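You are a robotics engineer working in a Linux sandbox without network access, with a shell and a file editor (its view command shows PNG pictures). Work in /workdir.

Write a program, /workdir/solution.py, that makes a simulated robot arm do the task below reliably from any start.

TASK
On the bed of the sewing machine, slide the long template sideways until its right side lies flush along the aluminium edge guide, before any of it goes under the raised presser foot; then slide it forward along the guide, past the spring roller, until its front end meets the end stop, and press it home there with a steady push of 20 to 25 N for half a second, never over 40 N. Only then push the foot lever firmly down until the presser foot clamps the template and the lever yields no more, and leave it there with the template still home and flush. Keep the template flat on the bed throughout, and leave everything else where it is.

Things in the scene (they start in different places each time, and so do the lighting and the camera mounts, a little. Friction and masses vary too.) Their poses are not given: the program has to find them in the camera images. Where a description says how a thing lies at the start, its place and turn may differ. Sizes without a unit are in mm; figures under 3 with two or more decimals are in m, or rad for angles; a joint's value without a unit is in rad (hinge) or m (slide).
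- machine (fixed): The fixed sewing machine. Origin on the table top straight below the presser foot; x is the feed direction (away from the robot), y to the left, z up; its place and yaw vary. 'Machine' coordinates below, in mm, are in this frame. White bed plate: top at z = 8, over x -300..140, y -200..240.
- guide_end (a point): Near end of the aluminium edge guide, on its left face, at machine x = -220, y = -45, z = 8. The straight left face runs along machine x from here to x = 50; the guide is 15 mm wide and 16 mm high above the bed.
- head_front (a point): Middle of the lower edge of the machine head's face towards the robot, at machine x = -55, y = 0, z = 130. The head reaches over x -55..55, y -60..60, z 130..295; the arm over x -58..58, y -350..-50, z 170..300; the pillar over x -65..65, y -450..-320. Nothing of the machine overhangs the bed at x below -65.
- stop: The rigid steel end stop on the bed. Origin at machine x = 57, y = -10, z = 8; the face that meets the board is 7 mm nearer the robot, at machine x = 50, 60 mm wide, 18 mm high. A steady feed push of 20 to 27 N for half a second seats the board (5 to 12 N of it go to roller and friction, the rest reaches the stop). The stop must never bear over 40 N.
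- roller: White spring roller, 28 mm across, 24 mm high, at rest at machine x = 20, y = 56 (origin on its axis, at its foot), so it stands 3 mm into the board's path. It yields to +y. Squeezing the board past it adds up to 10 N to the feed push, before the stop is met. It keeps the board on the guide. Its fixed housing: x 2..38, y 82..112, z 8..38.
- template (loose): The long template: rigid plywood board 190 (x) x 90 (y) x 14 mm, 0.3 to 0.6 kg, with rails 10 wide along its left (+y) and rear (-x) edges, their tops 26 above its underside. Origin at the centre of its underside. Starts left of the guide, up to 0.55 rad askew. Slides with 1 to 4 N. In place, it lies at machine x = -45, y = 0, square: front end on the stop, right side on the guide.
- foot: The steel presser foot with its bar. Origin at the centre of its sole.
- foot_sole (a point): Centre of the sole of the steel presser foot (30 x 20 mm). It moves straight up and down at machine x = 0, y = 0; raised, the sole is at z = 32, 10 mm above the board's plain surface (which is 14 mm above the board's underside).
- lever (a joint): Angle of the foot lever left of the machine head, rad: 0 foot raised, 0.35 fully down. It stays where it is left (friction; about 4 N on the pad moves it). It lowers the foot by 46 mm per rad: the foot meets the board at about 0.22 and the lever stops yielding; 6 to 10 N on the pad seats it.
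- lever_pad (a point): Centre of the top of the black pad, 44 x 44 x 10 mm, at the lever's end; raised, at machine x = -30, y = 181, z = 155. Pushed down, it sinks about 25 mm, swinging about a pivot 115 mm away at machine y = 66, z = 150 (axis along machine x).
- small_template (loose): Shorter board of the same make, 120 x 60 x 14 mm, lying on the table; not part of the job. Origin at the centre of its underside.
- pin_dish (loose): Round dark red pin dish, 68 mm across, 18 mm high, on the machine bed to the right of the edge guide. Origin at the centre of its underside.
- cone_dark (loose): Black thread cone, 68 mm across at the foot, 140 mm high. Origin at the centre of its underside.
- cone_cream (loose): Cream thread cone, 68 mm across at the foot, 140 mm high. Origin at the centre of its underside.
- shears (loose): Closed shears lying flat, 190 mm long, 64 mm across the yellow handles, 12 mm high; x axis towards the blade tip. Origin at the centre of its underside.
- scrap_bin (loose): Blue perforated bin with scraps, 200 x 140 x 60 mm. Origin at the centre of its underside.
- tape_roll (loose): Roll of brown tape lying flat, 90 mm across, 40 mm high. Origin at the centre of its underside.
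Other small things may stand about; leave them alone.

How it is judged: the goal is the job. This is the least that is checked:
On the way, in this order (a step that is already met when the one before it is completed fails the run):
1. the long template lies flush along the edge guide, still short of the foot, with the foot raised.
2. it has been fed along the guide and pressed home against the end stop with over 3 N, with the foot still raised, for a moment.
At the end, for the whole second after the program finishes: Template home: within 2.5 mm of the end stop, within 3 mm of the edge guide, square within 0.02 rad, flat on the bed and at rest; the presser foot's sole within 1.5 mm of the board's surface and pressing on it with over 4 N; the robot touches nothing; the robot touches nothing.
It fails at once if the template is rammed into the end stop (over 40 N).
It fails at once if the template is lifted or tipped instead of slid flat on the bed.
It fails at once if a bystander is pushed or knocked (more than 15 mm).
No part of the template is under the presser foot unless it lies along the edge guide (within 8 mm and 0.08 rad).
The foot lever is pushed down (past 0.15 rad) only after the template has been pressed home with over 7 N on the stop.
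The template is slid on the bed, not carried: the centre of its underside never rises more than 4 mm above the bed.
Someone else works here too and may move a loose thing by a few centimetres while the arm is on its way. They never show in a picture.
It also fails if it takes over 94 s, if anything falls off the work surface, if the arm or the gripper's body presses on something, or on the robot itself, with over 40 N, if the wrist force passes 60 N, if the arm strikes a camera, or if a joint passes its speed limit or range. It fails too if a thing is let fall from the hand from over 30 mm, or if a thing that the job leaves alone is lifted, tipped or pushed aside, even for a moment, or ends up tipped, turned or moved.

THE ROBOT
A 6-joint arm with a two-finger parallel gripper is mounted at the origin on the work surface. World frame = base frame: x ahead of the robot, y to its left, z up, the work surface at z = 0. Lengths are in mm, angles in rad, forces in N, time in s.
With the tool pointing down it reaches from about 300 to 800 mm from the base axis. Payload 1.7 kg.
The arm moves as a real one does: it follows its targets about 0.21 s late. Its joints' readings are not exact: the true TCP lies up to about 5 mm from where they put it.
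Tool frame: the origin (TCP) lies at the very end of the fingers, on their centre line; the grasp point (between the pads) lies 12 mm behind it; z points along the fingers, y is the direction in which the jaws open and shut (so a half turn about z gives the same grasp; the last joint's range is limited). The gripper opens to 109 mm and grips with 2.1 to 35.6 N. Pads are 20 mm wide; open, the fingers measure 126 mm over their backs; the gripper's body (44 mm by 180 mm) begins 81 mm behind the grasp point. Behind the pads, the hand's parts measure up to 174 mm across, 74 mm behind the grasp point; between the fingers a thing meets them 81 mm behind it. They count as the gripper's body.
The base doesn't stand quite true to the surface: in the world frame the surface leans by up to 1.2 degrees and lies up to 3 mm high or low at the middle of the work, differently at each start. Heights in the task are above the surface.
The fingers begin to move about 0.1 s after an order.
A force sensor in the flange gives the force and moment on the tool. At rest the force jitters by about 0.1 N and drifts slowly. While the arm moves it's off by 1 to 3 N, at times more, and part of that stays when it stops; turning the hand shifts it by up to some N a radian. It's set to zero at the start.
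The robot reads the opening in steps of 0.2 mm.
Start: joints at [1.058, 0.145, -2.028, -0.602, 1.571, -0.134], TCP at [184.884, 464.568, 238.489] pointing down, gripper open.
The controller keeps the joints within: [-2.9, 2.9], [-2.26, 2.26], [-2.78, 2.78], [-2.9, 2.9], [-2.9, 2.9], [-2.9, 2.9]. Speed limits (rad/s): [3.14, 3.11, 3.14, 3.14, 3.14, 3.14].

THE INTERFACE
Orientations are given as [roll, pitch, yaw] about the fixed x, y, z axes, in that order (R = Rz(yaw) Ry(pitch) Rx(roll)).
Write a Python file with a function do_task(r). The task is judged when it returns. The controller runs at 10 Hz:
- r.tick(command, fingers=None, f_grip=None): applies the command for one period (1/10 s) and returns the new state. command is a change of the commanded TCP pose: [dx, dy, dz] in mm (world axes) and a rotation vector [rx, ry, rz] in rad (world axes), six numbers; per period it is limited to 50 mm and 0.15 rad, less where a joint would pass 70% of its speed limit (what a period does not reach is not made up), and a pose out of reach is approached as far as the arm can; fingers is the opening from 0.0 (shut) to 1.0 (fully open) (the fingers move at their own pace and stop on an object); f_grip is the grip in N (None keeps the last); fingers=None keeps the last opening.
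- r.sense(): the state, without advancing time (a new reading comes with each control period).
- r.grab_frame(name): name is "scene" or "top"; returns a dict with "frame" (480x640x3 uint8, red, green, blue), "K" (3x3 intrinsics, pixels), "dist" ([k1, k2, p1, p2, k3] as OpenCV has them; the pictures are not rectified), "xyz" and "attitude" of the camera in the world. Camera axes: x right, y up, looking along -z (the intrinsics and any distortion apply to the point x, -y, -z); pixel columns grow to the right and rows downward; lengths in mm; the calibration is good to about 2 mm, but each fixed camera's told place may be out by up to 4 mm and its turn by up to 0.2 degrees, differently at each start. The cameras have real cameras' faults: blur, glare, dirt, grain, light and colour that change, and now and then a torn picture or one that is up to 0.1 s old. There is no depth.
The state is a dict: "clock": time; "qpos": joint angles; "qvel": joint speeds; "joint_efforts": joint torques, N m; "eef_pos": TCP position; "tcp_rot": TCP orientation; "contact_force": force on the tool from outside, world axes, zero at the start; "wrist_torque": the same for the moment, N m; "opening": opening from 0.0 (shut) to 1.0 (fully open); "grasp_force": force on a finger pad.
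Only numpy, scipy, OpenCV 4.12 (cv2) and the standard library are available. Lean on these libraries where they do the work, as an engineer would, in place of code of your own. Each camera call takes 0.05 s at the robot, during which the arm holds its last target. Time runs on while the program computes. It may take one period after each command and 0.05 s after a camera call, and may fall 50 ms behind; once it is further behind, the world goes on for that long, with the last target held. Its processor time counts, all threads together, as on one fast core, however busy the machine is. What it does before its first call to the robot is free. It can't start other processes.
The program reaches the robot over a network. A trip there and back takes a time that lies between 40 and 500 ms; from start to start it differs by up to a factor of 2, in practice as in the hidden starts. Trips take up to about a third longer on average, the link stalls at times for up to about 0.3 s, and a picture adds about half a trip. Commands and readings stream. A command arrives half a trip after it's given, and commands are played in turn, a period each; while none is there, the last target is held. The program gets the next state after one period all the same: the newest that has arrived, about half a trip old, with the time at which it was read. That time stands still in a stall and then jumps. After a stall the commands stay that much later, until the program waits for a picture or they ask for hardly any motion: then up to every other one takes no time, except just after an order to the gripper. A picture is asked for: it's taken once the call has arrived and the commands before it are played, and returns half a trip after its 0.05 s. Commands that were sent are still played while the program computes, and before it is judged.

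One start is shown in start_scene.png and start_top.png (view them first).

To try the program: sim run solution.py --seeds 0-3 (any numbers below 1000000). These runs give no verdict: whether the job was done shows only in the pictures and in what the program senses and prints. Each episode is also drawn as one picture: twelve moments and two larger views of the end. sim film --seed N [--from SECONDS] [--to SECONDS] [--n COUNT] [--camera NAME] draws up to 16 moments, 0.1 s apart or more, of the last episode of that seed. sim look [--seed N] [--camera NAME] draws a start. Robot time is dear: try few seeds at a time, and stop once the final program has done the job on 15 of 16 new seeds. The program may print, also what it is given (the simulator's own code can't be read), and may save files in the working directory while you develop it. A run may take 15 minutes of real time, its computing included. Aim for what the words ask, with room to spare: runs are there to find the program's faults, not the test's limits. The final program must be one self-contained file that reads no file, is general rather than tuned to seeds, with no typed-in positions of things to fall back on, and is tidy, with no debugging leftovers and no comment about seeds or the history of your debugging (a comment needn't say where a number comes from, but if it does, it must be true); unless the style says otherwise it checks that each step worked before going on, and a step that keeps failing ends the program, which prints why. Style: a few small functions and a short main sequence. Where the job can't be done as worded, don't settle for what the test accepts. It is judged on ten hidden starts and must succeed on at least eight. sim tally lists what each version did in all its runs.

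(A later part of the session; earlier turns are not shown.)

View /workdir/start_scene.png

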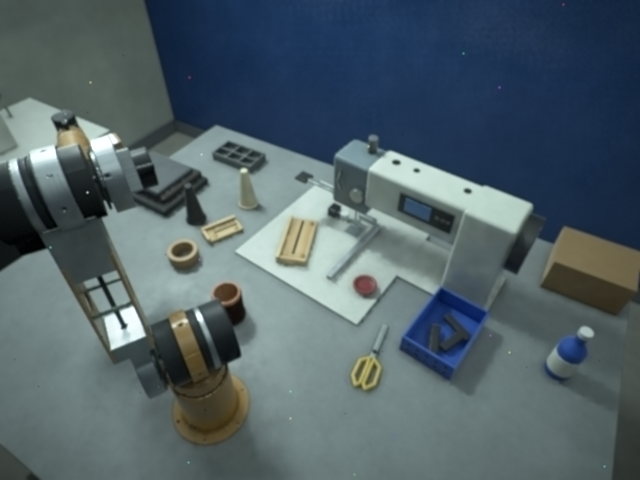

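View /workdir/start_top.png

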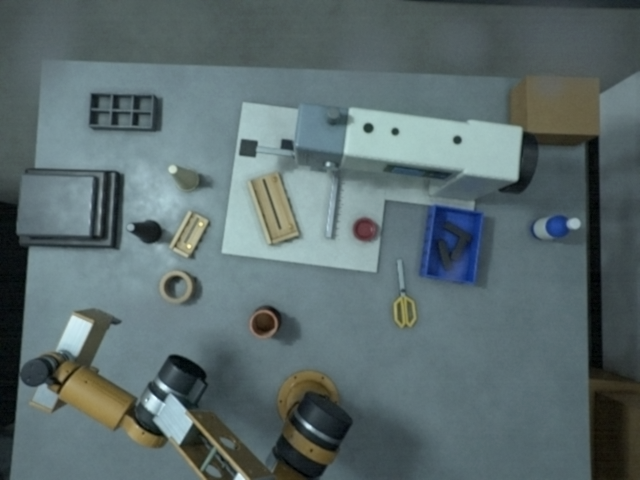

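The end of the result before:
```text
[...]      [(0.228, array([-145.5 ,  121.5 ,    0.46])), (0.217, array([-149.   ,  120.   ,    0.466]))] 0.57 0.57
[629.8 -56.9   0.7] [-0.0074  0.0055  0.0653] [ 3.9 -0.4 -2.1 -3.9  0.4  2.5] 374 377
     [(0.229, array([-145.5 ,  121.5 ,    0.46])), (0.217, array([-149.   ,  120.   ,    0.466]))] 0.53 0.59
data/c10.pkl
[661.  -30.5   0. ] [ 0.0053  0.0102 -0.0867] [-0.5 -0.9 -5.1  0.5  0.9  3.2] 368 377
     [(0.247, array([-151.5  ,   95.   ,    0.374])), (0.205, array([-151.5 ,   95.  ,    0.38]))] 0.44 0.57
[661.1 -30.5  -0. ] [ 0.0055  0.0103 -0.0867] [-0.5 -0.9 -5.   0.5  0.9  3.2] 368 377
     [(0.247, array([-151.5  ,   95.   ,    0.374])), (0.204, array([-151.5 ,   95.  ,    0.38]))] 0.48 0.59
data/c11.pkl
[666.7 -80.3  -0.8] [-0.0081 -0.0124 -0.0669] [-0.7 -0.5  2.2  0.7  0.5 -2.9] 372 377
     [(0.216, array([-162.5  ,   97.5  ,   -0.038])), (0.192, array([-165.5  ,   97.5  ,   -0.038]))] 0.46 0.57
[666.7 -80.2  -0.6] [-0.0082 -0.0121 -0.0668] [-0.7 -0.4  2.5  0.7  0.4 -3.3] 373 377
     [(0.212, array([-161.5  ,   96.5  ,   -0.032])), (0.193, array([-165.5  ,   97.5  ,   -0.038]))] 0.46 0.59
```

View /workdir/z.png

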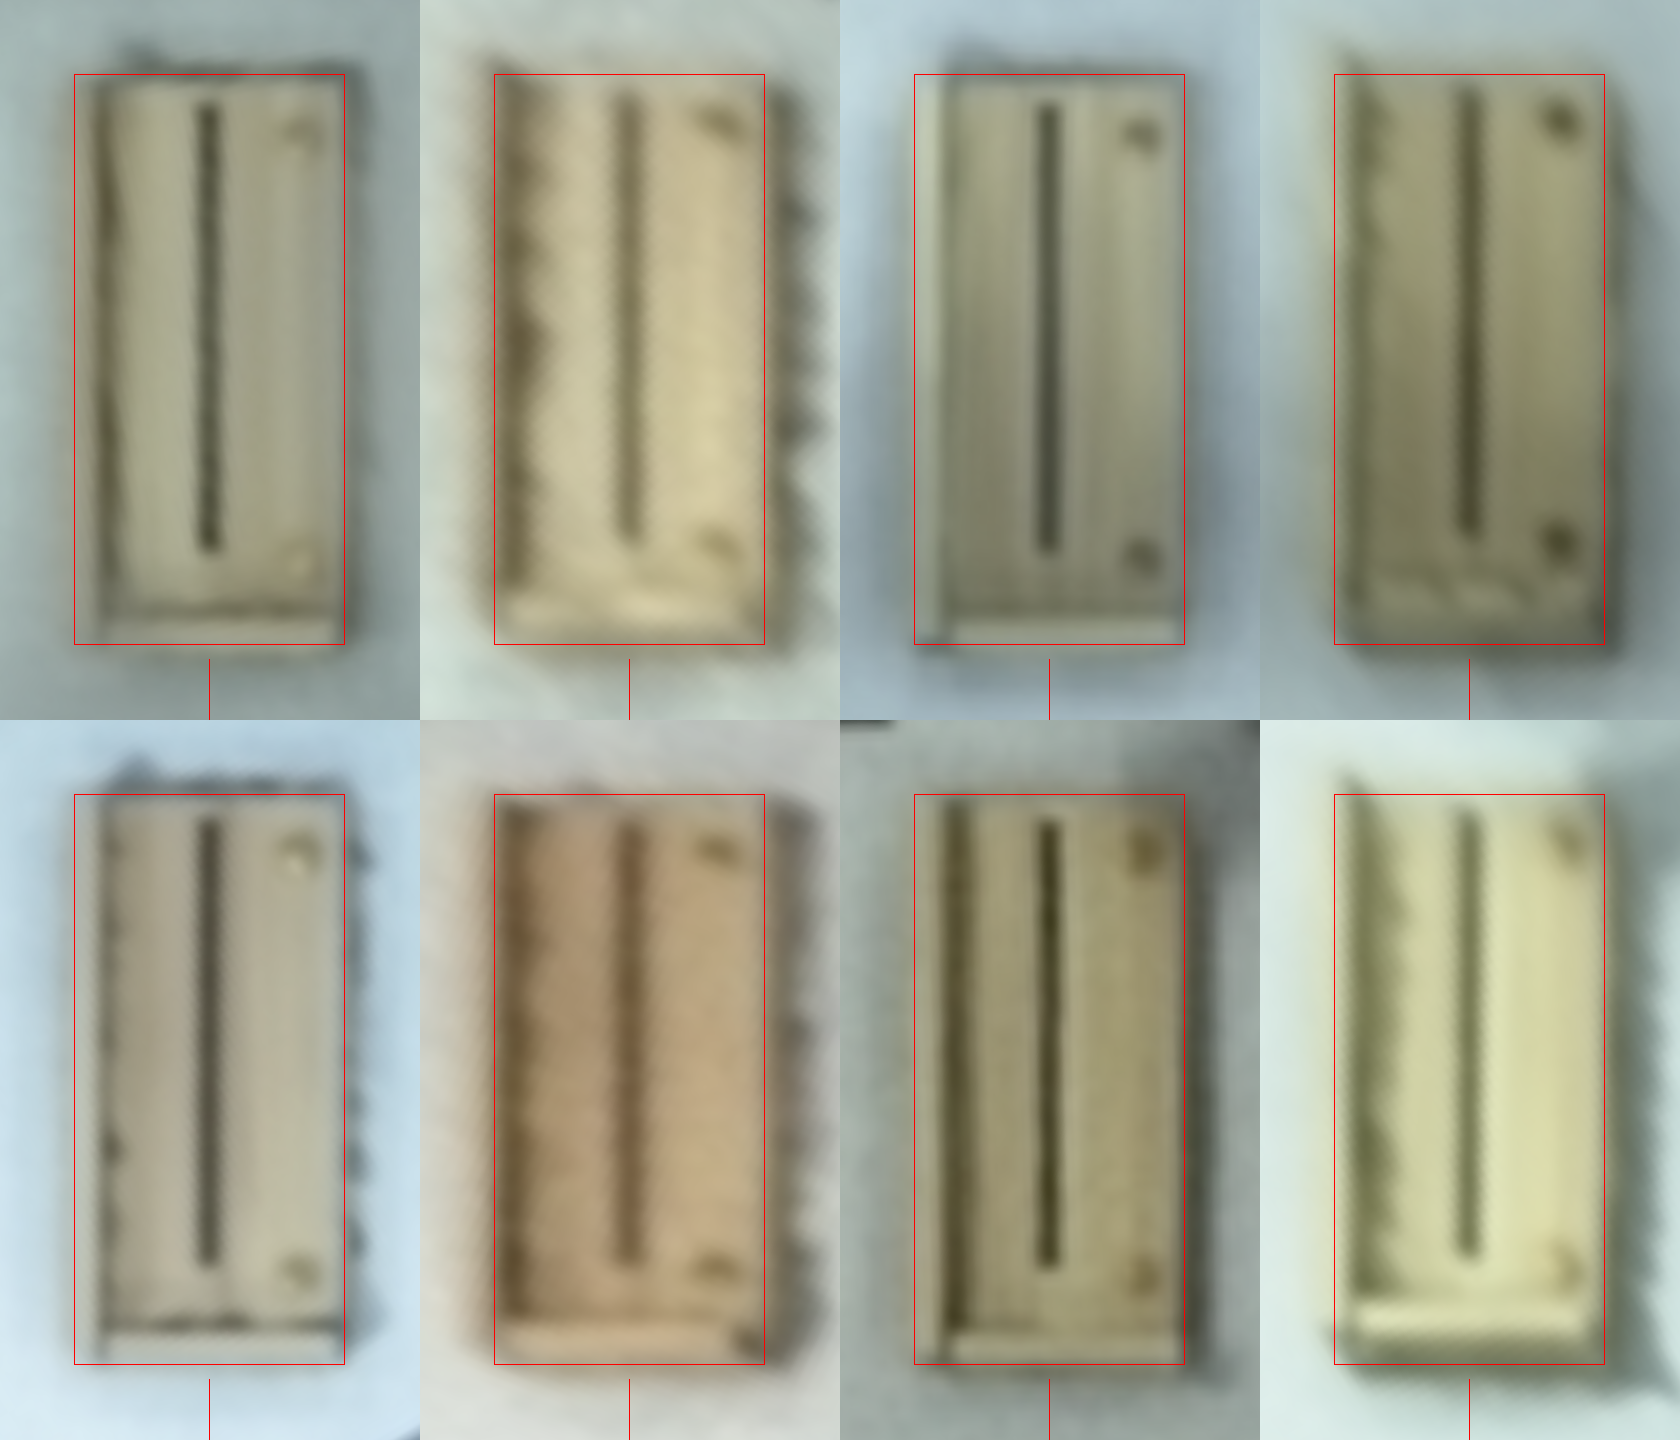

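```bash
cd /workdir; cat per.py > e1.py; cat >> e1.py <<'E'

import pickle
class Arm:
    def __init__(s,r,M):
        s.r,s.M=r,M; s.st=r.sense(); s.p=M.to_local(s.st['eef_pos']); s.R=Rotation.from_euler('xyz',s.st['tcp_rot']); s.log=[]
    def step(s,p=None,R=None,**k):
        p=s.p if p is None else np.array(p,float); R=s.R if R is None else R
        s.st=s.r.tick(np.r_[s.M.axes@(p-s.p),(R*s.R.inv()).as_rotvec()],**k); s.p,s.R=p,R
        s.pos=s.M.to_local(s.st['eef_pos']); s.f=s.st['contact_force']@s.M.axes
        s.log.append(np.r_[s.st['clock'],s.p,s.pos,s.f,(s.R.inv()*Rotation.from_euler('xyz',s.st['tcp_rot'])).as_rotvec(),s.st['opening']])
    def wait(s,n,**k):
        for _ in range(n): s.step(**k)
    def move(s,p,yaw=0,v=150,**k):
        R=s.M.rot*Rotation.from_euler('xyz',[np.pi,0,yaw]); p0,R0=s.p,s.R; w=(R*R0.inv()).as_rotvec()
        n=int(max(np.linalg.norm(p-p0)/v*15,np.linalg.norm(w)*15,4))
        for u in (1-np.cos(np.pi*np.arange(1,n+1)/n))/2: s.step(p0+u*(p-p0),Rotation.from_rotvec(u*w)*R0,**k)
def do_task(r):
    sh={n:r.grab_frame(n) for n in('top','scene')}
    M,V=locate_machine(sh); sc,b=locate_board(sh['top'],V['top']); print(b)
    a=Arm(r,M); pics=[]
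    def snap():
        a.wait(5); s={n:r.grab_frame(n) for n in('top','scene')}; pics.append(s); print(a.st['clock'],a.st['qpos'].round(2),[locate_board(s[n],V[n]) for n in s])
    g=b[:2]+Rotation.from_rotvec([0,0,b[2]]).apply([-40,40,0])[:2]
    a.move(np.r_[g,230],b[2],v=250,fingers=0.4); snap()
    a.move(np.r_[g,60],b[2]); snap()
    for xy in ([-270,200],[-270,0],[-130,-5]):
        a.move(np.r_[xy,60],fingers=0); a.move(np.r_[xy,20]); a.wait(8); f0=a.f.copy()
        for i in range(60):
            a.step(a.p-[0,0,0.5])
            if a.f[2]-f0[2]>4: break
        a.wait(10); print(xy,a.p,a.pos,a.f-f0)
        for i in range(2):
            a.step(a.p+[0,0,0.5]); a.wait(8); print('   ',a.p,a.pos,a.f-f0)
        a.move(np.r_[xy,60])
    snap()
    pickle.dump((np.array(a.log),pics),open('/workdir/e1.pkl','wb'))
E
sim run e1.py --seeds 5; python3 -c "
import pickle,numpy as np,cv2
np.set_printoptions(suppress=True,linewidth=200,precision=3,threshold=100000)
L,P=pickle.load(open('e1.pkl','rb'))
print(L[:175])
cv2.imwrite('z.png',np.vstack([np.hstack([p[n]['frame'] for p in P]) for n in ('top','scene')])[...,::-1])
"
```

View /workdir/z.png

```text
seed 5: ran (35.68 s, 1.18 s of it while the program computed)
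  peaks (forces smoothed over 0.04 s; joint_speed as a share of its limit): {'wrist_N': 48.89, 'joint_speed': 0.21}
  printed:
    [ 6.848e+02 -5.390e+01 -6.000e-01] [ 0.0083 -0.0042 -0.0543] [ 1.8  0.9 -2.9 -1.8 -0.9  2.4] 372 377
    [-161.5  101.5   -0.5]
    3.9833 [ 0.08  0.22 -1.97 -0.63  1.58  0.63] [(0.09485127031803131, array([-163.5,  102.5,   -0.5])), (0.14169178903102875, array([-164.   ,  102.5  ,   -0.506]))]
    6.825 [ 0.08  0.65 -2.14 -1.23  1.58  0.64] [(0.11989416182041168, array([-163.5,  102.5,   -0.5])), (0.12087530642747879, array([-164. ,  101.5,   -0.5]))]
    [-270, 200] [-270.  200.    8.] [-269.68436346  200.43902198    9.86948157] [-30.42462588 -10.82898757  36.54151474]
        [-270.   200.     8.5] [-269.66944454  200.45293261    9.88156571] [-30.1373121  -10.74562679  36.65826702]
        [-270.  200.    9.] [-269.66411011  200.43553452    9.88246186] [-30.2721857  -10.70210327  36.69586057]
    [-270, 0] [-270.     0.     6.5] [-2.69690641e+02  1.88574111e-01  8.24551250e+00] [-27.26137019   4.85100021  36.18097462]
        [-270.    0.    7.] [-2.69686152e+02  1.67801146e-01  8.25475938e+00] [-27.16683436   4.92467715  36.17817673]
        [-270.     0.     7.5] [-2.69720506e+02  1.91122482e-01  8.24478755e+00] [-25.0599547    4.33187759  34.77258416]
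    [-130, -5] [-130.   -5.    5.] [-129.65522773   -4.47543781    7.12363747] [-31.84497526   3.7379167   33.22896157]
        [-130.    -5.     5.5] [-129.67114247   -4.48117607    7.10715851] [-31.63497217   3.77042957  33.28825679]
        [-130.   -5.    6.] [-129.64332493   -4.47356165    7.13039323] [-31.77147648   3.6947952   33.39727805]
    33.7583 [-0.22  0.69 -2.03 -1.16  1.58 -0.16] [(0.1309504508972168, array([-164.5,  103. ,   -0.5])), (0.06882713735103607, array([-1.455e+02,  2.400e+01,  1.400e-01]))]
seed 5 drawn, picture: /workdir/pics/film_23_5.png
1 run
[[   0.683 -525.536  491.182  236.541 -526.538  492.175  236.671   -0.008    0.125   -0.315   -0.       0.      -0.005    1.   ]
 [   0.775 -522.478  488.236  236.483 -526.545  492.176  236.719   -0.07    -0.071   -0.369   -0.       0.      -0.02     0.969]
 [   0.883 -517.422  483.364  236.388 -526.058  492.038  237.337    0.009    0.345   -0.685   -0.       0.001   -0.043    0.833]
 [   0.983 -510.425  476.623  236.257 -523.52   489.936  237.63    -1.335    1.129    0.711   -0.001    0.001   -0.065    0.69 ]
 [   1.083 -501.572  468.092  236.09  -519.286  484.983  236.695   -1.392    0.528    0.266   -0.001   -0.002   -0.087    0.546]
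 [   1.183 -490.964  457.872  235.891 -512.754  479.067  236.641   -0.843    1.491    0.78    -0.001   -0.001   -0.109    0.425]
 [   1.283 -478.728  446.082  235.661 -504.435  471.418  236.635   -0.485    0.682   -0.321   -0.001   -0.      -0.13     0.403]
 [   1.383 -465.005  432.861  235.403 -494.458  462.034  236.518    0.832   -0.544    0.117   -0.001    0.      -0.15     0.4  ]
 [   1.483 -449.957  418.362  235.121 -482.894  451.066  236.351    0.451    0.159   -0.669   -0.002    0.      -0.168    0.4  ]
 [   1.583 -433.761  402.758  234.816 -469.974  438.707  236.151    0.964    0.983   -0.127   -0.002    0.      -0.184    0.4  ]
 [   1.683 -416.607  386.229  234.494 -455.61   425.002  235.956    0.818    1.442   -0.223   -0.002    0.      -0.199    0.4  ]
 [   1.775 -398.694  368.971  234.157 -441.383  411.396  235.742   -0.032   -0.742    0.692   -0.002    0.      -0.217    0.4  ]
 [   1.883 -380.235  351.185  233.811 -423.439  394.224  235.486    0.01     0.749    0.143   -0.002    0.001   -0.22     0.4  ]
 [   1.975 -361.444  333.08   233.458 -407.502  378.922  235.187    0.968   -1.429    1.398   -0.002    0.001   -0.234    0.4  ]
 [   2.083 -342.542  314.868  233.102 -387.929  360.142  234.882    3.432    1.272    1.772   -0.002    0.001   -0.231    0.4  ]
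 [   2.183 -323.751  296.763  232.749 -369.469  342.354  234.616    1.751   -0.517    0.009   -0.002    0.001   -0.233    0.4  ]
 [   2.283 -305.291  278.978  232.402 -351.12   324.102  235.161    1.034    0.178   -0.025   -0.001    0.003   -0.231    0.4  ]
 [   2.383 -287.379  261.719  232.066 -333.979  305.189  234.208    1.354   -1.585    0.756   -0.001    0.002   -0.227    0.4  ]
 [   2.483 -270.224  245.191  231.744 -316.068  287.199  233.458    2.228   -2.081   -0.147   -0.002    0.001   -0.22     0.4  ]
 [   2.583 -254.028  229.586  231.439 -298.05   269.915  233.191    3.696   -0.442    1.556   -0.002    0.001   -0.211    0.4  ]
 [   2.683 -238.981  215.088  231.157 -280.763  253.161  232.875    3.19    -0.152    1.705   -0.002    0.001   -0.199    0.4  ]
 [   2.783 -225.258  201.866  230.899 -264.248  237.255  232.67     3.726   -0.336    1.05    -0.001    0.001   -0.185    0.4  ]
 [   2.883 -213.022  190.076  230.669 -248.579  222.35   232.644    2.704   -1.398   -0.59    -0.001    0.002   -0.169    0.4  ]
 [   2.983 -202.414  179.856  230.47  -233.973  208.641  232.752    4.147   -2.364    1.349    0.       0.004   -0.15     0.4  ]
 [   3.083 -193.561  171.326  230.303 -220.623  196.253  233.001    2.111   -0.991   -0.32     0.002    0.006   -0.13     0.4  ]
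 [   3.183 -186.564  164.585  230.172 -208.674  185.408  233.384    3.501   -2.331    1.58     0.003    0.008   -0.108    0.4  ]
 [   3.283 -181.508  159.713  230.077 -198.873  176.314  232.679    2.186   -1.563    1.689    0.002    0.006   -0.086    0.4  ]
 [   3.375 -178.45   156.766  230.019 -191.446  169.5    231.779    2.863   -0.976    0.459    0.001    0.004   -0.065    0.4  ]
 [   3.483 -177.426  155.78   230.    -184.899  163.372  230.978    1.378   -1.875    0.088    0.       0.002   -0.038    0.4  ]
 [   3.583 -177.426  155.78   230.    -180.914  159.627  230.667    2.822   -1.922   -0.128    0.       0.002   -0.018    0.4  ]
 [   3.675 -177.426  155.78   230.    -178.874  157.73   230.622    2.808   -0.948   -0.428    0.       0.002   -0.008    0.4  ]
 [   3.783 -177.426  155.78   230.    -177.907  156.869  230.645    2.699   -1.976   -0.26     0.       0.002   -0.003    0.4  ]
 [   3.883 -177.426  155.78   230.    -177.556  156.582  230.707    2.628   -1.826    0.101    0.       0.002   -0.002    0.4  ]
 [   3.983 -177.426  155.78   230.    -177.414  156.472  230.704    2.69    -1.764    0.308    0.       0.002   -0.001    0.4  ]
 [   4.725 -177.426  155.78   228.553 -177.239  156.185  230.516    2.682   -1.942    0.198   -0.       0.001   -0.       0.4  ]
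 [   4.825 -177.426  155.78   224.26  -177.241  156.175  230.359    2.459   -1.527    0.031   -0.       0.001    0.       0.4  ]
 [   4.917 -177.426  155.78   217.268 -177.309  156.148  229.396    2.553   -1.474    0.008   -0.001   -0.       0.       0.4  ]
 [   5.025 -177.426  155.78   207.816 -175.995  156.316  227.295    2.852   -0.68     0.71     0.001    0.002   -0.       0.4  ]
 [   5.125 -177.426  155.78   196.224 -176.248  156.255  220.974    3.947   -1.114    1.005    0.001    0.002   -0.       0.4  ]
 [   5.225 -177.426  155.78   182.888 -176.656  156.113  211.964    3.07    -2.015    0.98    -0.       0.002   -0.       0.4  ]
 [   5.325 -177.426  155.78   168.261 -176.657  156.044  201.354    4.139   -1.31     0.41    -0.       0.001    0.       0.4  ]
 [   5.425 -177.426  155.78   152.843 -176.537  155.942  189.062    2.602   -1.763   -0.214   -0.       0.001    0.       0.4  ]
 [   5.525 -177.426  155.78   137.157 -176.457  155.868  175.245    3.683   -1.57     0.182   -0.       0.001    0.001    0.4  ]
 [   5.625 -177.426  155.78   121.739 -176.412  155.753  160.365    3.017   -1.698   -0.326   -0.001    0.001    0.001    0.4  ]
 [   5.725 -177.426  155.78   107.112 -176.406  155.614  144.961    3.721    0.128    1.01    -0.001    0.       0.001    0.4  ]
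 [   5.825 -177.426  155.78    93.776 -176.484  155.505  129.512    2.91    -2.43     2.592   -0.001   -0.       0.002    0.4  ]
 [   5.925 -177.426  155.78    82.184 -176.554  155.365  114.615    2.422   -2.314    0.633   -0.001   -0.       0.002    0.4  ]
 [   6.025 -177.426  155.78    72.732 -176.698  155.227  100.736    2.939   -2.354   -0.045   -0.002   -0.001    0.002    0.4  ]
 [   6.125 -177.426  155.78    65.74  -176.884  155.112   88.319    2.969   -1.028   -0.048   -0.002   -0.001    0.002    0.4  ]
 [   6.217 -177.426  155.78    61.447 -177.04   155.019   78.663    2.432   -1.82     0.326   -0.002   -0.002    0.002    0.4  ]
 [   6.325 -177.426  155.78    60.    -177.19   154.919   69.783    2.001   -1.604    0.332   -0.002   -0.001    0.002    0.4  ]
 [   6.425 -177.426  155.78    60.    -177.173  154.886   64.631    3.196   -1.409   -0.403   -0.002   -0.001    0.003    0.4  ]
 [   6.525 -177.426  155.78    60.    -177.027  154.886   62.129    3.529   -1.705   -0.049   -0.001    0.       0.003    0.4  ]
 [   6.625 -177.426  155.78    60.    -176.822  155.154   61.471    3.447   -1.639    0.301   -0.       0.001    0.002    0.4  ]
 [   6.725 -177.426  155.78    60.    -176.797  155.631   61.326    3.073   -2.356    0.641    0.       0.002    0.001    0.4  ]
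 [   6.825 -177.426  155.78    60.    -176.887  155.93    61.153    3.228   -2.152    0.203    0.       0.002    0.001    0.4  ]
 [   7.358 -179.692  156.862   60.    -177.226  156.196   60.549    3.156   -1.984    0.153   -0.       0.001    0.012    0.4  ]
 [   7.45  -186.266  160.003   60.    -177.507  156.322   60.464    2.96    -2.438    0.211   -0.       0.001    0.047    0.369]
 [   7.558 -196.506  164.894   60.    -179.957  157.207   59.502    3.45    -1.918    0.791   -0.001    0.       0.091    0.232]
 [   7.658 -209.41   171.058   60.    -186.006  159.524   57.583    3.2     -1.682   -0.257   -0.003   -0.003    0.132    0.09 ]
 [   7.75  -223.713  177.89    60.    -193.691  163.213   57.552    3.581   -1.289   -0.646   -0.003   -0.004    0.168    0.013]
 [   7.85  -238.017  184.722   60.    -204.429  168.579   57.917    3.666   -3.129   -0.668   -0.002   -0.003    0.186    0.004]
 [   7.95  -250.92   190.886   60.    -217.255  174.817   58.054    4.078   -1.168   -0.51    -0.002   -0.003    0.187    0.004]
 [   8.058 -261.16   195.777   60.    -231.979  181.919   58.125    4.343   -0.45     0.139   -0.002   -0.003    0.164    0.004]
 [   8.15  -267.735  198.918   60.    -243.909  187.595   58.164    3.431   -2.346   -0.06    -0.002   -0.004    0.136    0.004]
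 [   8.258 -270.     200.      60.    -255.874  193.283   58.27     3.777    0.406   -0.228   -0.001   -0.004    0.084    0.004]
 [   8.358 -270.     200.      54.142 -263.802  196.991   58.332    3.604   -0.616    0.033   -0.001   -0.004    0.042    0.004]
 [   8.458 -270.     200.      40.    -267.211  199.213   58.973    2.919   -0.333   -0.738   -0.       0.       0.018    0.004]
 [   8.558 -270.     200.      25.858 -266.575  200.621   58.046    3.624    0.42     0.551    0.003    0.01     0.007    0.004]
 [   8.65  -270.     200.      20.    -266.78   200.932   49.574    3.625   -0.115    0.54     0.003    0.011    0.003    0.004]
 [   8.758 -270.     200.      20.    -268.602  200.561   35.479    4.075   -0.861    0.897    0.001    0.005    0.002    0.004]
 [   8.858 -270.     200.      20.    -270.458  200.057   25.945    2.609   -0.879   -0.246   -0.      -0.001    0.001    0.004]
 [   8.958 -270.     200.      20.    -270.998  200.      22.286    2.396   -0.597    0.481   -0.001   -0.001    0.001    0.004]
 [   9.058 -270.     200.      20.    -270.716  200.138   21.652    2.46    -0.676    0.44    -0.       0.       0.       0.004]
 [   9.158 -270.     200.      20.    -270.654  200.198   21.391    2.475   -0.382    0.761   -0.       0.001    0.       0.004]
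 [   9.258 -270.     200.      20.    -270.437  200.292   21.106    2.672   -0.86     0.716    0.       0.001    0.       0.004]
 [   9.35  -270.     200.      20.    -270.103  200.374   20.922    2.868   -0.652    0.985    0.       0.001    0.       0.004]
 [   9.458 -270.     200.      20.    -269.966  200.421   20.745    2.516   -0.581    0.773    0.       0.001   -0.       0.004]
 [   9.558 -270.     200.      19.5   -269.93   200.44    20.623    2.563   -0.951    0.832    0.       0.001    0.       0.004]
 [   9.658 -270.     200.      19.    -269.848  200.455   20.547    2.592   -0.944    1.066    0.       0.001    0.       0.004]
 [   9.758 -270.     200.      18.5   -269.835  200.473   20.216    2.693   -0.789    0.882    0.       0.001   -0.       0.004]
 [   9.858 -270.     200.      18.    -269.852  200.468   19.729    2.764   -0.71     0.766    0.       0.001   -0.       0.004]
 [   9.958 -270.     200.      17.5   -269.849  200.457   19.202    2.584   -0.662    0.381    0.       0.001   -0.       0.004]
 [  10.058 -270.     200.      17.    -269.867  200.447   18.695    2.892   -1.146    0.32     0.       0.001   -0.       0.004]
 [  10.158 -270.     200.      16.5   -269.829  200.462   18.229    2.799   -0.865    0.243    0.       0.001   -0.       0.004]
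 [  10.25  -270.     200.      16.    -269.842  200.468   17.769    2.77    -1.043    0.151    0.       0.001   -0.       0.004]
 [  10.358 -270.     200.      15.5   -269.83   200.45    17.246    2.806   -0.817    0.262    0.       0.001   -0.       0.004]
 [  10.45  -270.     200.      15.    -269.827  200.463   16.796    2.595   -0.437    0.276    0.       0.001   -0.       0.004]
 [  10.558 -270.     200.      14.5   -269.794  200.385   16.249    2.69    -0.731    0.352   -0.       0.001   -0.       0.004]
 [  10.658 -270.     200.      14.    -269.803  200.405   15.759    2.736   -0.826    0.061   -0.       0.001   -0.       0.004]
 [  10.758 -270.     200.      13.5   -269.801  200.394   15.243    2.973   -0.736    0.636   -0.       0.001   -0.       0.004]
 [  10.858 -270.     200.      13.    -269.796  200.419   14.769    2.682   -0.477    0.401   -0.       0.001   -0.       0.004]
 [  10.958 -270.     200.      12.5   -269.803  200.393   14.255    2.647   -0.649    0.896   -0.       0.001   -0.       0.004]
 [  11.05  -270.     200.      12.    -269.813  200.413   13.788    2.858   -0.759    0.857   -0.       0.001   -0.       0.004]
 [  11.158 -270.     200.      11.5   -269.79   200.393   13.272    2.925   -0.645    0.313   -0.       0.001   -0.       0.004]
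 [  11.258 -270.     200.      11.    -269.809  200.402   12.759    2.676   -0.686    0.375   -0.       0.001   -0.       0.004]
 [  11.358 -270.     200.      10.5   -269.813  200.381   12.231    2.899   -0.649    0.076   -0.       0.001   -0.       0.004]
 [  11.45  -270.     200.      10.    -269.816  200.416   11.797    2.53    -0.542    0.404   -0.       0.001   -0.       0.004]
 [  11.558 -270.     200.       9.5   -269.806  200.407   11.249    2.698   -0.634    0.316   -0.       0.001   -0.       0.004]
 [  11.658 -270.     200.       9.    -269.801  200.409   10.764    2.563   -0.665    0.655   -0.       0.001   -0.       0.004]
 [  11.758 -270.     200.       8.5   -269.814  200.388   10.242    2.143   -0.818    0.317   -0.       0.001   -0.       0.004]
 [  11.858 -270.     200.       8.    -269.746  200.424    9.964   -6.82    -4.066   12.394   -0.       0.002   -0.       0.004]
 [  11.95  -270.     200.       8.    -269.708  200.432    9.92   -16.863   -7.215   23.922   -0.       0.003   -0.       0.004]
 [  12.058 -270.     200.       8.    -269.677  200.446    9.893  -25.74   -10.135   34.714   -0.001    0.003   -0.001    0.004]
 [  12.158 -270.     200.       8.    -269.663  200.444    9.879  -28.572  -11.523   37.942   -0.001    0.004   -0.001    0.004]
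 [  12.258 -270.     200.       8.    -269.652  200.439    9.891  -27.696  -11.135   37.233   -0.001    0.004   -0.001    0.004]
 [  12.358 -270.     200.       8.    -269.672  200.445    9.866  -27.76   -11.225   37.12    -0.001    0.004   -0.001    0.004]
 [  12.458 -270.     200.       8.    -269.663  200.457    9.889  -27.697  -11.1     37.37    -0.001    0.004   -0.001    0.004]
 [  12.558 -270.     200.       8.    -269.665  200.436    9.868  -27.727  -11.108   37.227   -0.001    0.004   -0.001    0.004]
 [  12.658 -270.     200.       8.    -269.669  200.442    9.865  -27.801  -11.204   37.614   -0.001    0.004   -0.001    0.004]
 [  12.758 -270.     200.       8.    -269.669  200.442    9.874  -27.51   -11.254   37.434   -0.001    0.004   -0.001    0.004]
 [  12.858 -270.     200.       8.    -269.684  200.439    9.869  -27.908  -11.41    37.314   -0.001    0.004   -0.001    0.004]
 [  12.958 -270.     200.       8.5   -269.671  200.443    9.877  -27.652  -11.339   37.283   -0.001    0.004   -0.001    0.004]
 [  13.058 -270.     200.       8.5   -269.671  200.424    9.872  -27.537  -11.264   37.381   -0.001    0.004   -0.001    0.004]
 [  13.158 -270.     200.       8.5   -269.665  200.438    9.873  -27.668  -11.111   37.42    -0.001    0.004   -0.001    0.004]
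 [  13.258 -270.     200.       8.5   -269.665  200.445    9.876  -27.847  -11.192   37.333   -0.001    0.004   -0.001    0.004]
 [  13.358 -270.     200.       8.5   -269.672  200.411    9.872  -27.766  -11.333   37.418   -0.001    0.004   -0.001    0.004]
 [  13.458 -270.     200.       8.5   -269.683  200.442    9.867  -27.619  -11.364   37.569   -0.001    0.004   -0.001    0.004]
 [  13.558 -270.     200.       8.5   -269.665  200.433    9.874  -27.643  -11.161   37.412   -0.001    0.004   -0.001    0.004]
 [  13.658 -270.     200.       8.5   -269.693  200.435    9.858  -27.536  -11.165   37.463   -0.001    0.004   -0.001    0.004]
 [  13.758 -270.     200.       8.5   -269.669  200.453    9.882  -27.621  -11.327   37.431   -0.001    0.004   -0.001    0.004]
 [  13.858 -270.     200.       9.    -269.667  200.434    9.877  -27.753  -11.244   37.062   -0.001    0.004   -0.001    0.004]
 [  13.95  -270.     200.       9.    -269.68   200.446    9.86   -27.693  -11.342   37.395   -0.001    0.004   -0.001    0.004]
 [  14.058 -270.     200.       9.    -269.653  200.438    9.876  -27.592  -11.303   37.431   -0.001    0.004   -0.001    0.004]
 [  14.158 -270.     200.       9.    -269.676  200.437    9.876  -27.695  -11.241   37.324   -0.001    0.004   -0.001    0.004]
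 [  14.258 -270.     200.       9.    -269.667  200.419    9.87   -27.796  -11.336   37.3     -0.001    0.004   -0.001    0.004]
 [  14.35  -270.     200.       9.    -269.672  200.431    9.878  -27.7    -11.07    37.223   -0.001    0.004   -0.001    0.004]
 [  14.458 -270.     200.       9.    -269.69   200.436    9.868  -27.764  -11.221   37.366   -0.001    0.004   -0.001    0.004]
 [  14.558 -270.     200.       9.    -269.672  200.426    9.873  -27.718  -11.243   37.484   -0.001    0.004   -0.001    0.004]
 [  14.658 -270.     200.       9.    -269.664  200.436    9.882  -27.756  -11.283   37.469   -0.001    0.004   -0.001    0.004]
 [  14.758 -270.     200.      13.87  -269.658  200.437    9.874  -27.679  -11.456   37.602   -0.001    0.004   -0.001    0.004]
 [  14.858 -270.     200.      26.62  -269.253  200.613   10.168    3.458   -0.578   -0.073   -0.       0.005   -0.001    0.004]
 [  14.95  -270.     200.      42.38  -269.578  200.531   11.909    2.493   -0.774   -0.803   -0.001    0.002   -0.001    0.004]
 [  15.058 -270.     200.      55.13  -268.21   200.977   21.727    2.557    0.596   -0.991   -0.001    0.003   -0.001    0.004]
 [  15.158 -270.     200.      60.    -266.766  201.485   35.71     2.361   -0.383   -0.222    0.       0.007   -0.001    0.004]
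 [  15.258 -270.     198.769   60.    -265.758  201.847   49.047    1.29    -0.557   -0.209    0.002    0.011   -0.001    0.004]
 [  15.258 -270.     195.106   60.    -265.758  201.847   49.047    1.29    -0.557   -0.209    0.002    0.011   -0.001    0.004]
 [  15.45  -270.     189.101   60.    -267.468  201.447   59.456    2.781   -0.906   -0.208    0.001    0.009   -0.002    0.004]
 [  15.558 -270.     180.902   60.    -269.28   200.328   59.489    2.255   -0.421   -0.506   -0.       0.004   -0.003    0.004]
 [  15.658 -270.     170.711   60.    -269.918  197.243   59.424    3.002   -1.102   -0.219   -0.001    0.001   -0.003    0.004]
 [  15.75  -270.     158.779   60.    -270.715  192.389   59.001    2.288    0.11    -0.447   -0.002   -0.003   -0.002    0.004]
 [  15.858 -270.     145.399   60.    -271.394  184.43    58.625    3.201   -1.053   -0.295   -0.002   -0.006   -0.001    0.004]
 [  15.958 -270.     130.902   60.    -270.574  175.401   59.469    1.914   -0.38    -0.726   -0.001   -0.003   -0.001    0.004]
 [  16.058 -270.     115.643   60.    -270.149  164.518   59.896    2.533   -1.27     0.335   -0.001   -0.001   -0.       0.004]
 [  16.15  -270.     100.      60.    -269.916  153.161   60.102    2.948   -1.342    0.801   -0.001   -0.      -0.       0.004]
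 [  16.258 -270.      84.357   60.    -269.805  138.345   60.186    3.166   -0.423    0.124   -0.001   -0.       0.       0.004]
 [  16.358 -270.      69.098   60.    -269.785  123.72    60.177    2.273   -0.345    0.756   -0.      -0.       0.       0.004]
 [  16.458 -270.      54.601   60.    -269.77   108.504   60.187    4.233    0.054   -0.145   -0.      -0.       0.       0.004]
 [  16.55  -270.      41.221   60.    -269.794   94.371   60.175    2.431   -0.811   -1.422   -0.      -0.       0.001    0.004]
 [  16.658 -270.      29.289   60.    -269.819   77.837   60.183    1.97    -0.743    0.26    -0.      -0.       0.001    0.004]
 [  16.758 -270.      19.098   60.    -269.86    63.093   60.184    1.272   -0.923    1.204   -0.      -0.       0.001    0.004]
 [  16.858 -270.      10.899   60.    -269.922   49.258   60.199    2.466   -0.934   -0.177   -0.      -0.       0.001    0.004]
 [  16.958 -270.       4.894   60.    -269.945   36.673   60.253    2.792   -0.263    0.459   -0.      -0.       0.001    0.004]
 [  17.058 -270.       1.231   60.    -269.816   25.725   60.435    3.265   -0.482    0.376   -0.       0.001    0.001    0.004]
 [  17.158 -270.       0.      60.    -269.698   16.649   60.581    4.019   -0.769    0.508   -0.       0.001    0.001    0.004]
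 [  17.258 -270.       0.      54.142 -269.76     9.68    60.643    3.292   -0.532    0.961   -0.       0.001    0.001    0.004]
 [  17.358 -270.       0.      40.    -269.871    4.895   60.683    2.321   -0.536    0.772   -0.       0.002    0.001    0.004]
 [  17.458 -270.       0.      25.858 -269.172    2.168   61.306    2.189   -0.588    0.172   -0.001    0.005    0.       0.004]
 [  17.558 -270.       0.      20.    -267.673    0.876   58.952    2.051   -1.252    1.765   -0.002    0.011   -0.       0.004]
 [  17.658 -270.       0.      20.    -267.899    0.53    49.023    1.738   -1.582    0.219   -0.002    0.01    -0.001    0.004]
 [  17.758 -270.       0.      20.    -269.98     0.771   35.706    2.784   -0.259   -1.882   -0.       0.002   -0.001    0.004]
 [  17.858 -270.       0.      20.    -272.296    1.14    25.664    2.278   -2.09    -1.264    0.001   -0.005   -0.001    0.004]
 [  17.958 -270.       0.      20.    -272.25     1.091   21.919    2.401   -0.766   -0.528    0.001   -0.004   -0.001    0.004]
 [  18.058 -270.       0.      20.    -270.625    0.744   21.746    2.593   -0.818    0.381    0.       0.      -0.001    0.004]
 [  18.158 -270.       0.      20.    -269.789    0.588   21.789    2.079   -1.145    0.346   -0.       0.003   -0.001    0.004]
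 [  18.258 -270.       0.      20.    -269.633    0.546   21.491    2.134   -0.699    0.367   -0.       0.003   -0.001    0.004]
 [  18.358 -270.       0.      20.    -269.679    0.381   21.118    2.026   -0.58     0.134   -0.       0.002   -0.       0.004]
 [  18.458 -270.       0.      19.5   -269.753    0.321   20.843    2.529   -0.645    0.309   -0.       0.002   -0.       0.004]
 [  18.558 -270.       0.      19.    -269.752    0.312   20.671    2.681   -0.692    0.277   -0.       0.002   -0.       0.004]
 [  18.658 -270.       0.      18.5   -269.742    0.32    20.329    2.204   -0.994    0.256   -0.       0.002   -0.       0.004]
 [  18.758 -270.       0.      18.    -269.803    0.32    19.795    2.53    -1.119    0.383   -0.       0.001   -0.       0.004]
 [  18.858 -270.       0.      17.5   -269.829    0.314   19.262    2.348   -0.731    0.361   -0.       0.001   -0.       0.004]
 [  18.958 -270.       0.      17.    -269.826    0.311   18.758    2.527   -0.333    0.431   -0.       0.001   -0.       0.004]
 [  19.058 -270.       0.      16.5   -269.827    0.303   18.278    2.17    -0.607    0.528   -0.       0.001   -0.       0.004]
 [  19.158 -270.       0.      16.    -269.791    0.309   17.795    2.199   -0.748    0.764   -0.       0.001   -0.       0.004]]
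```

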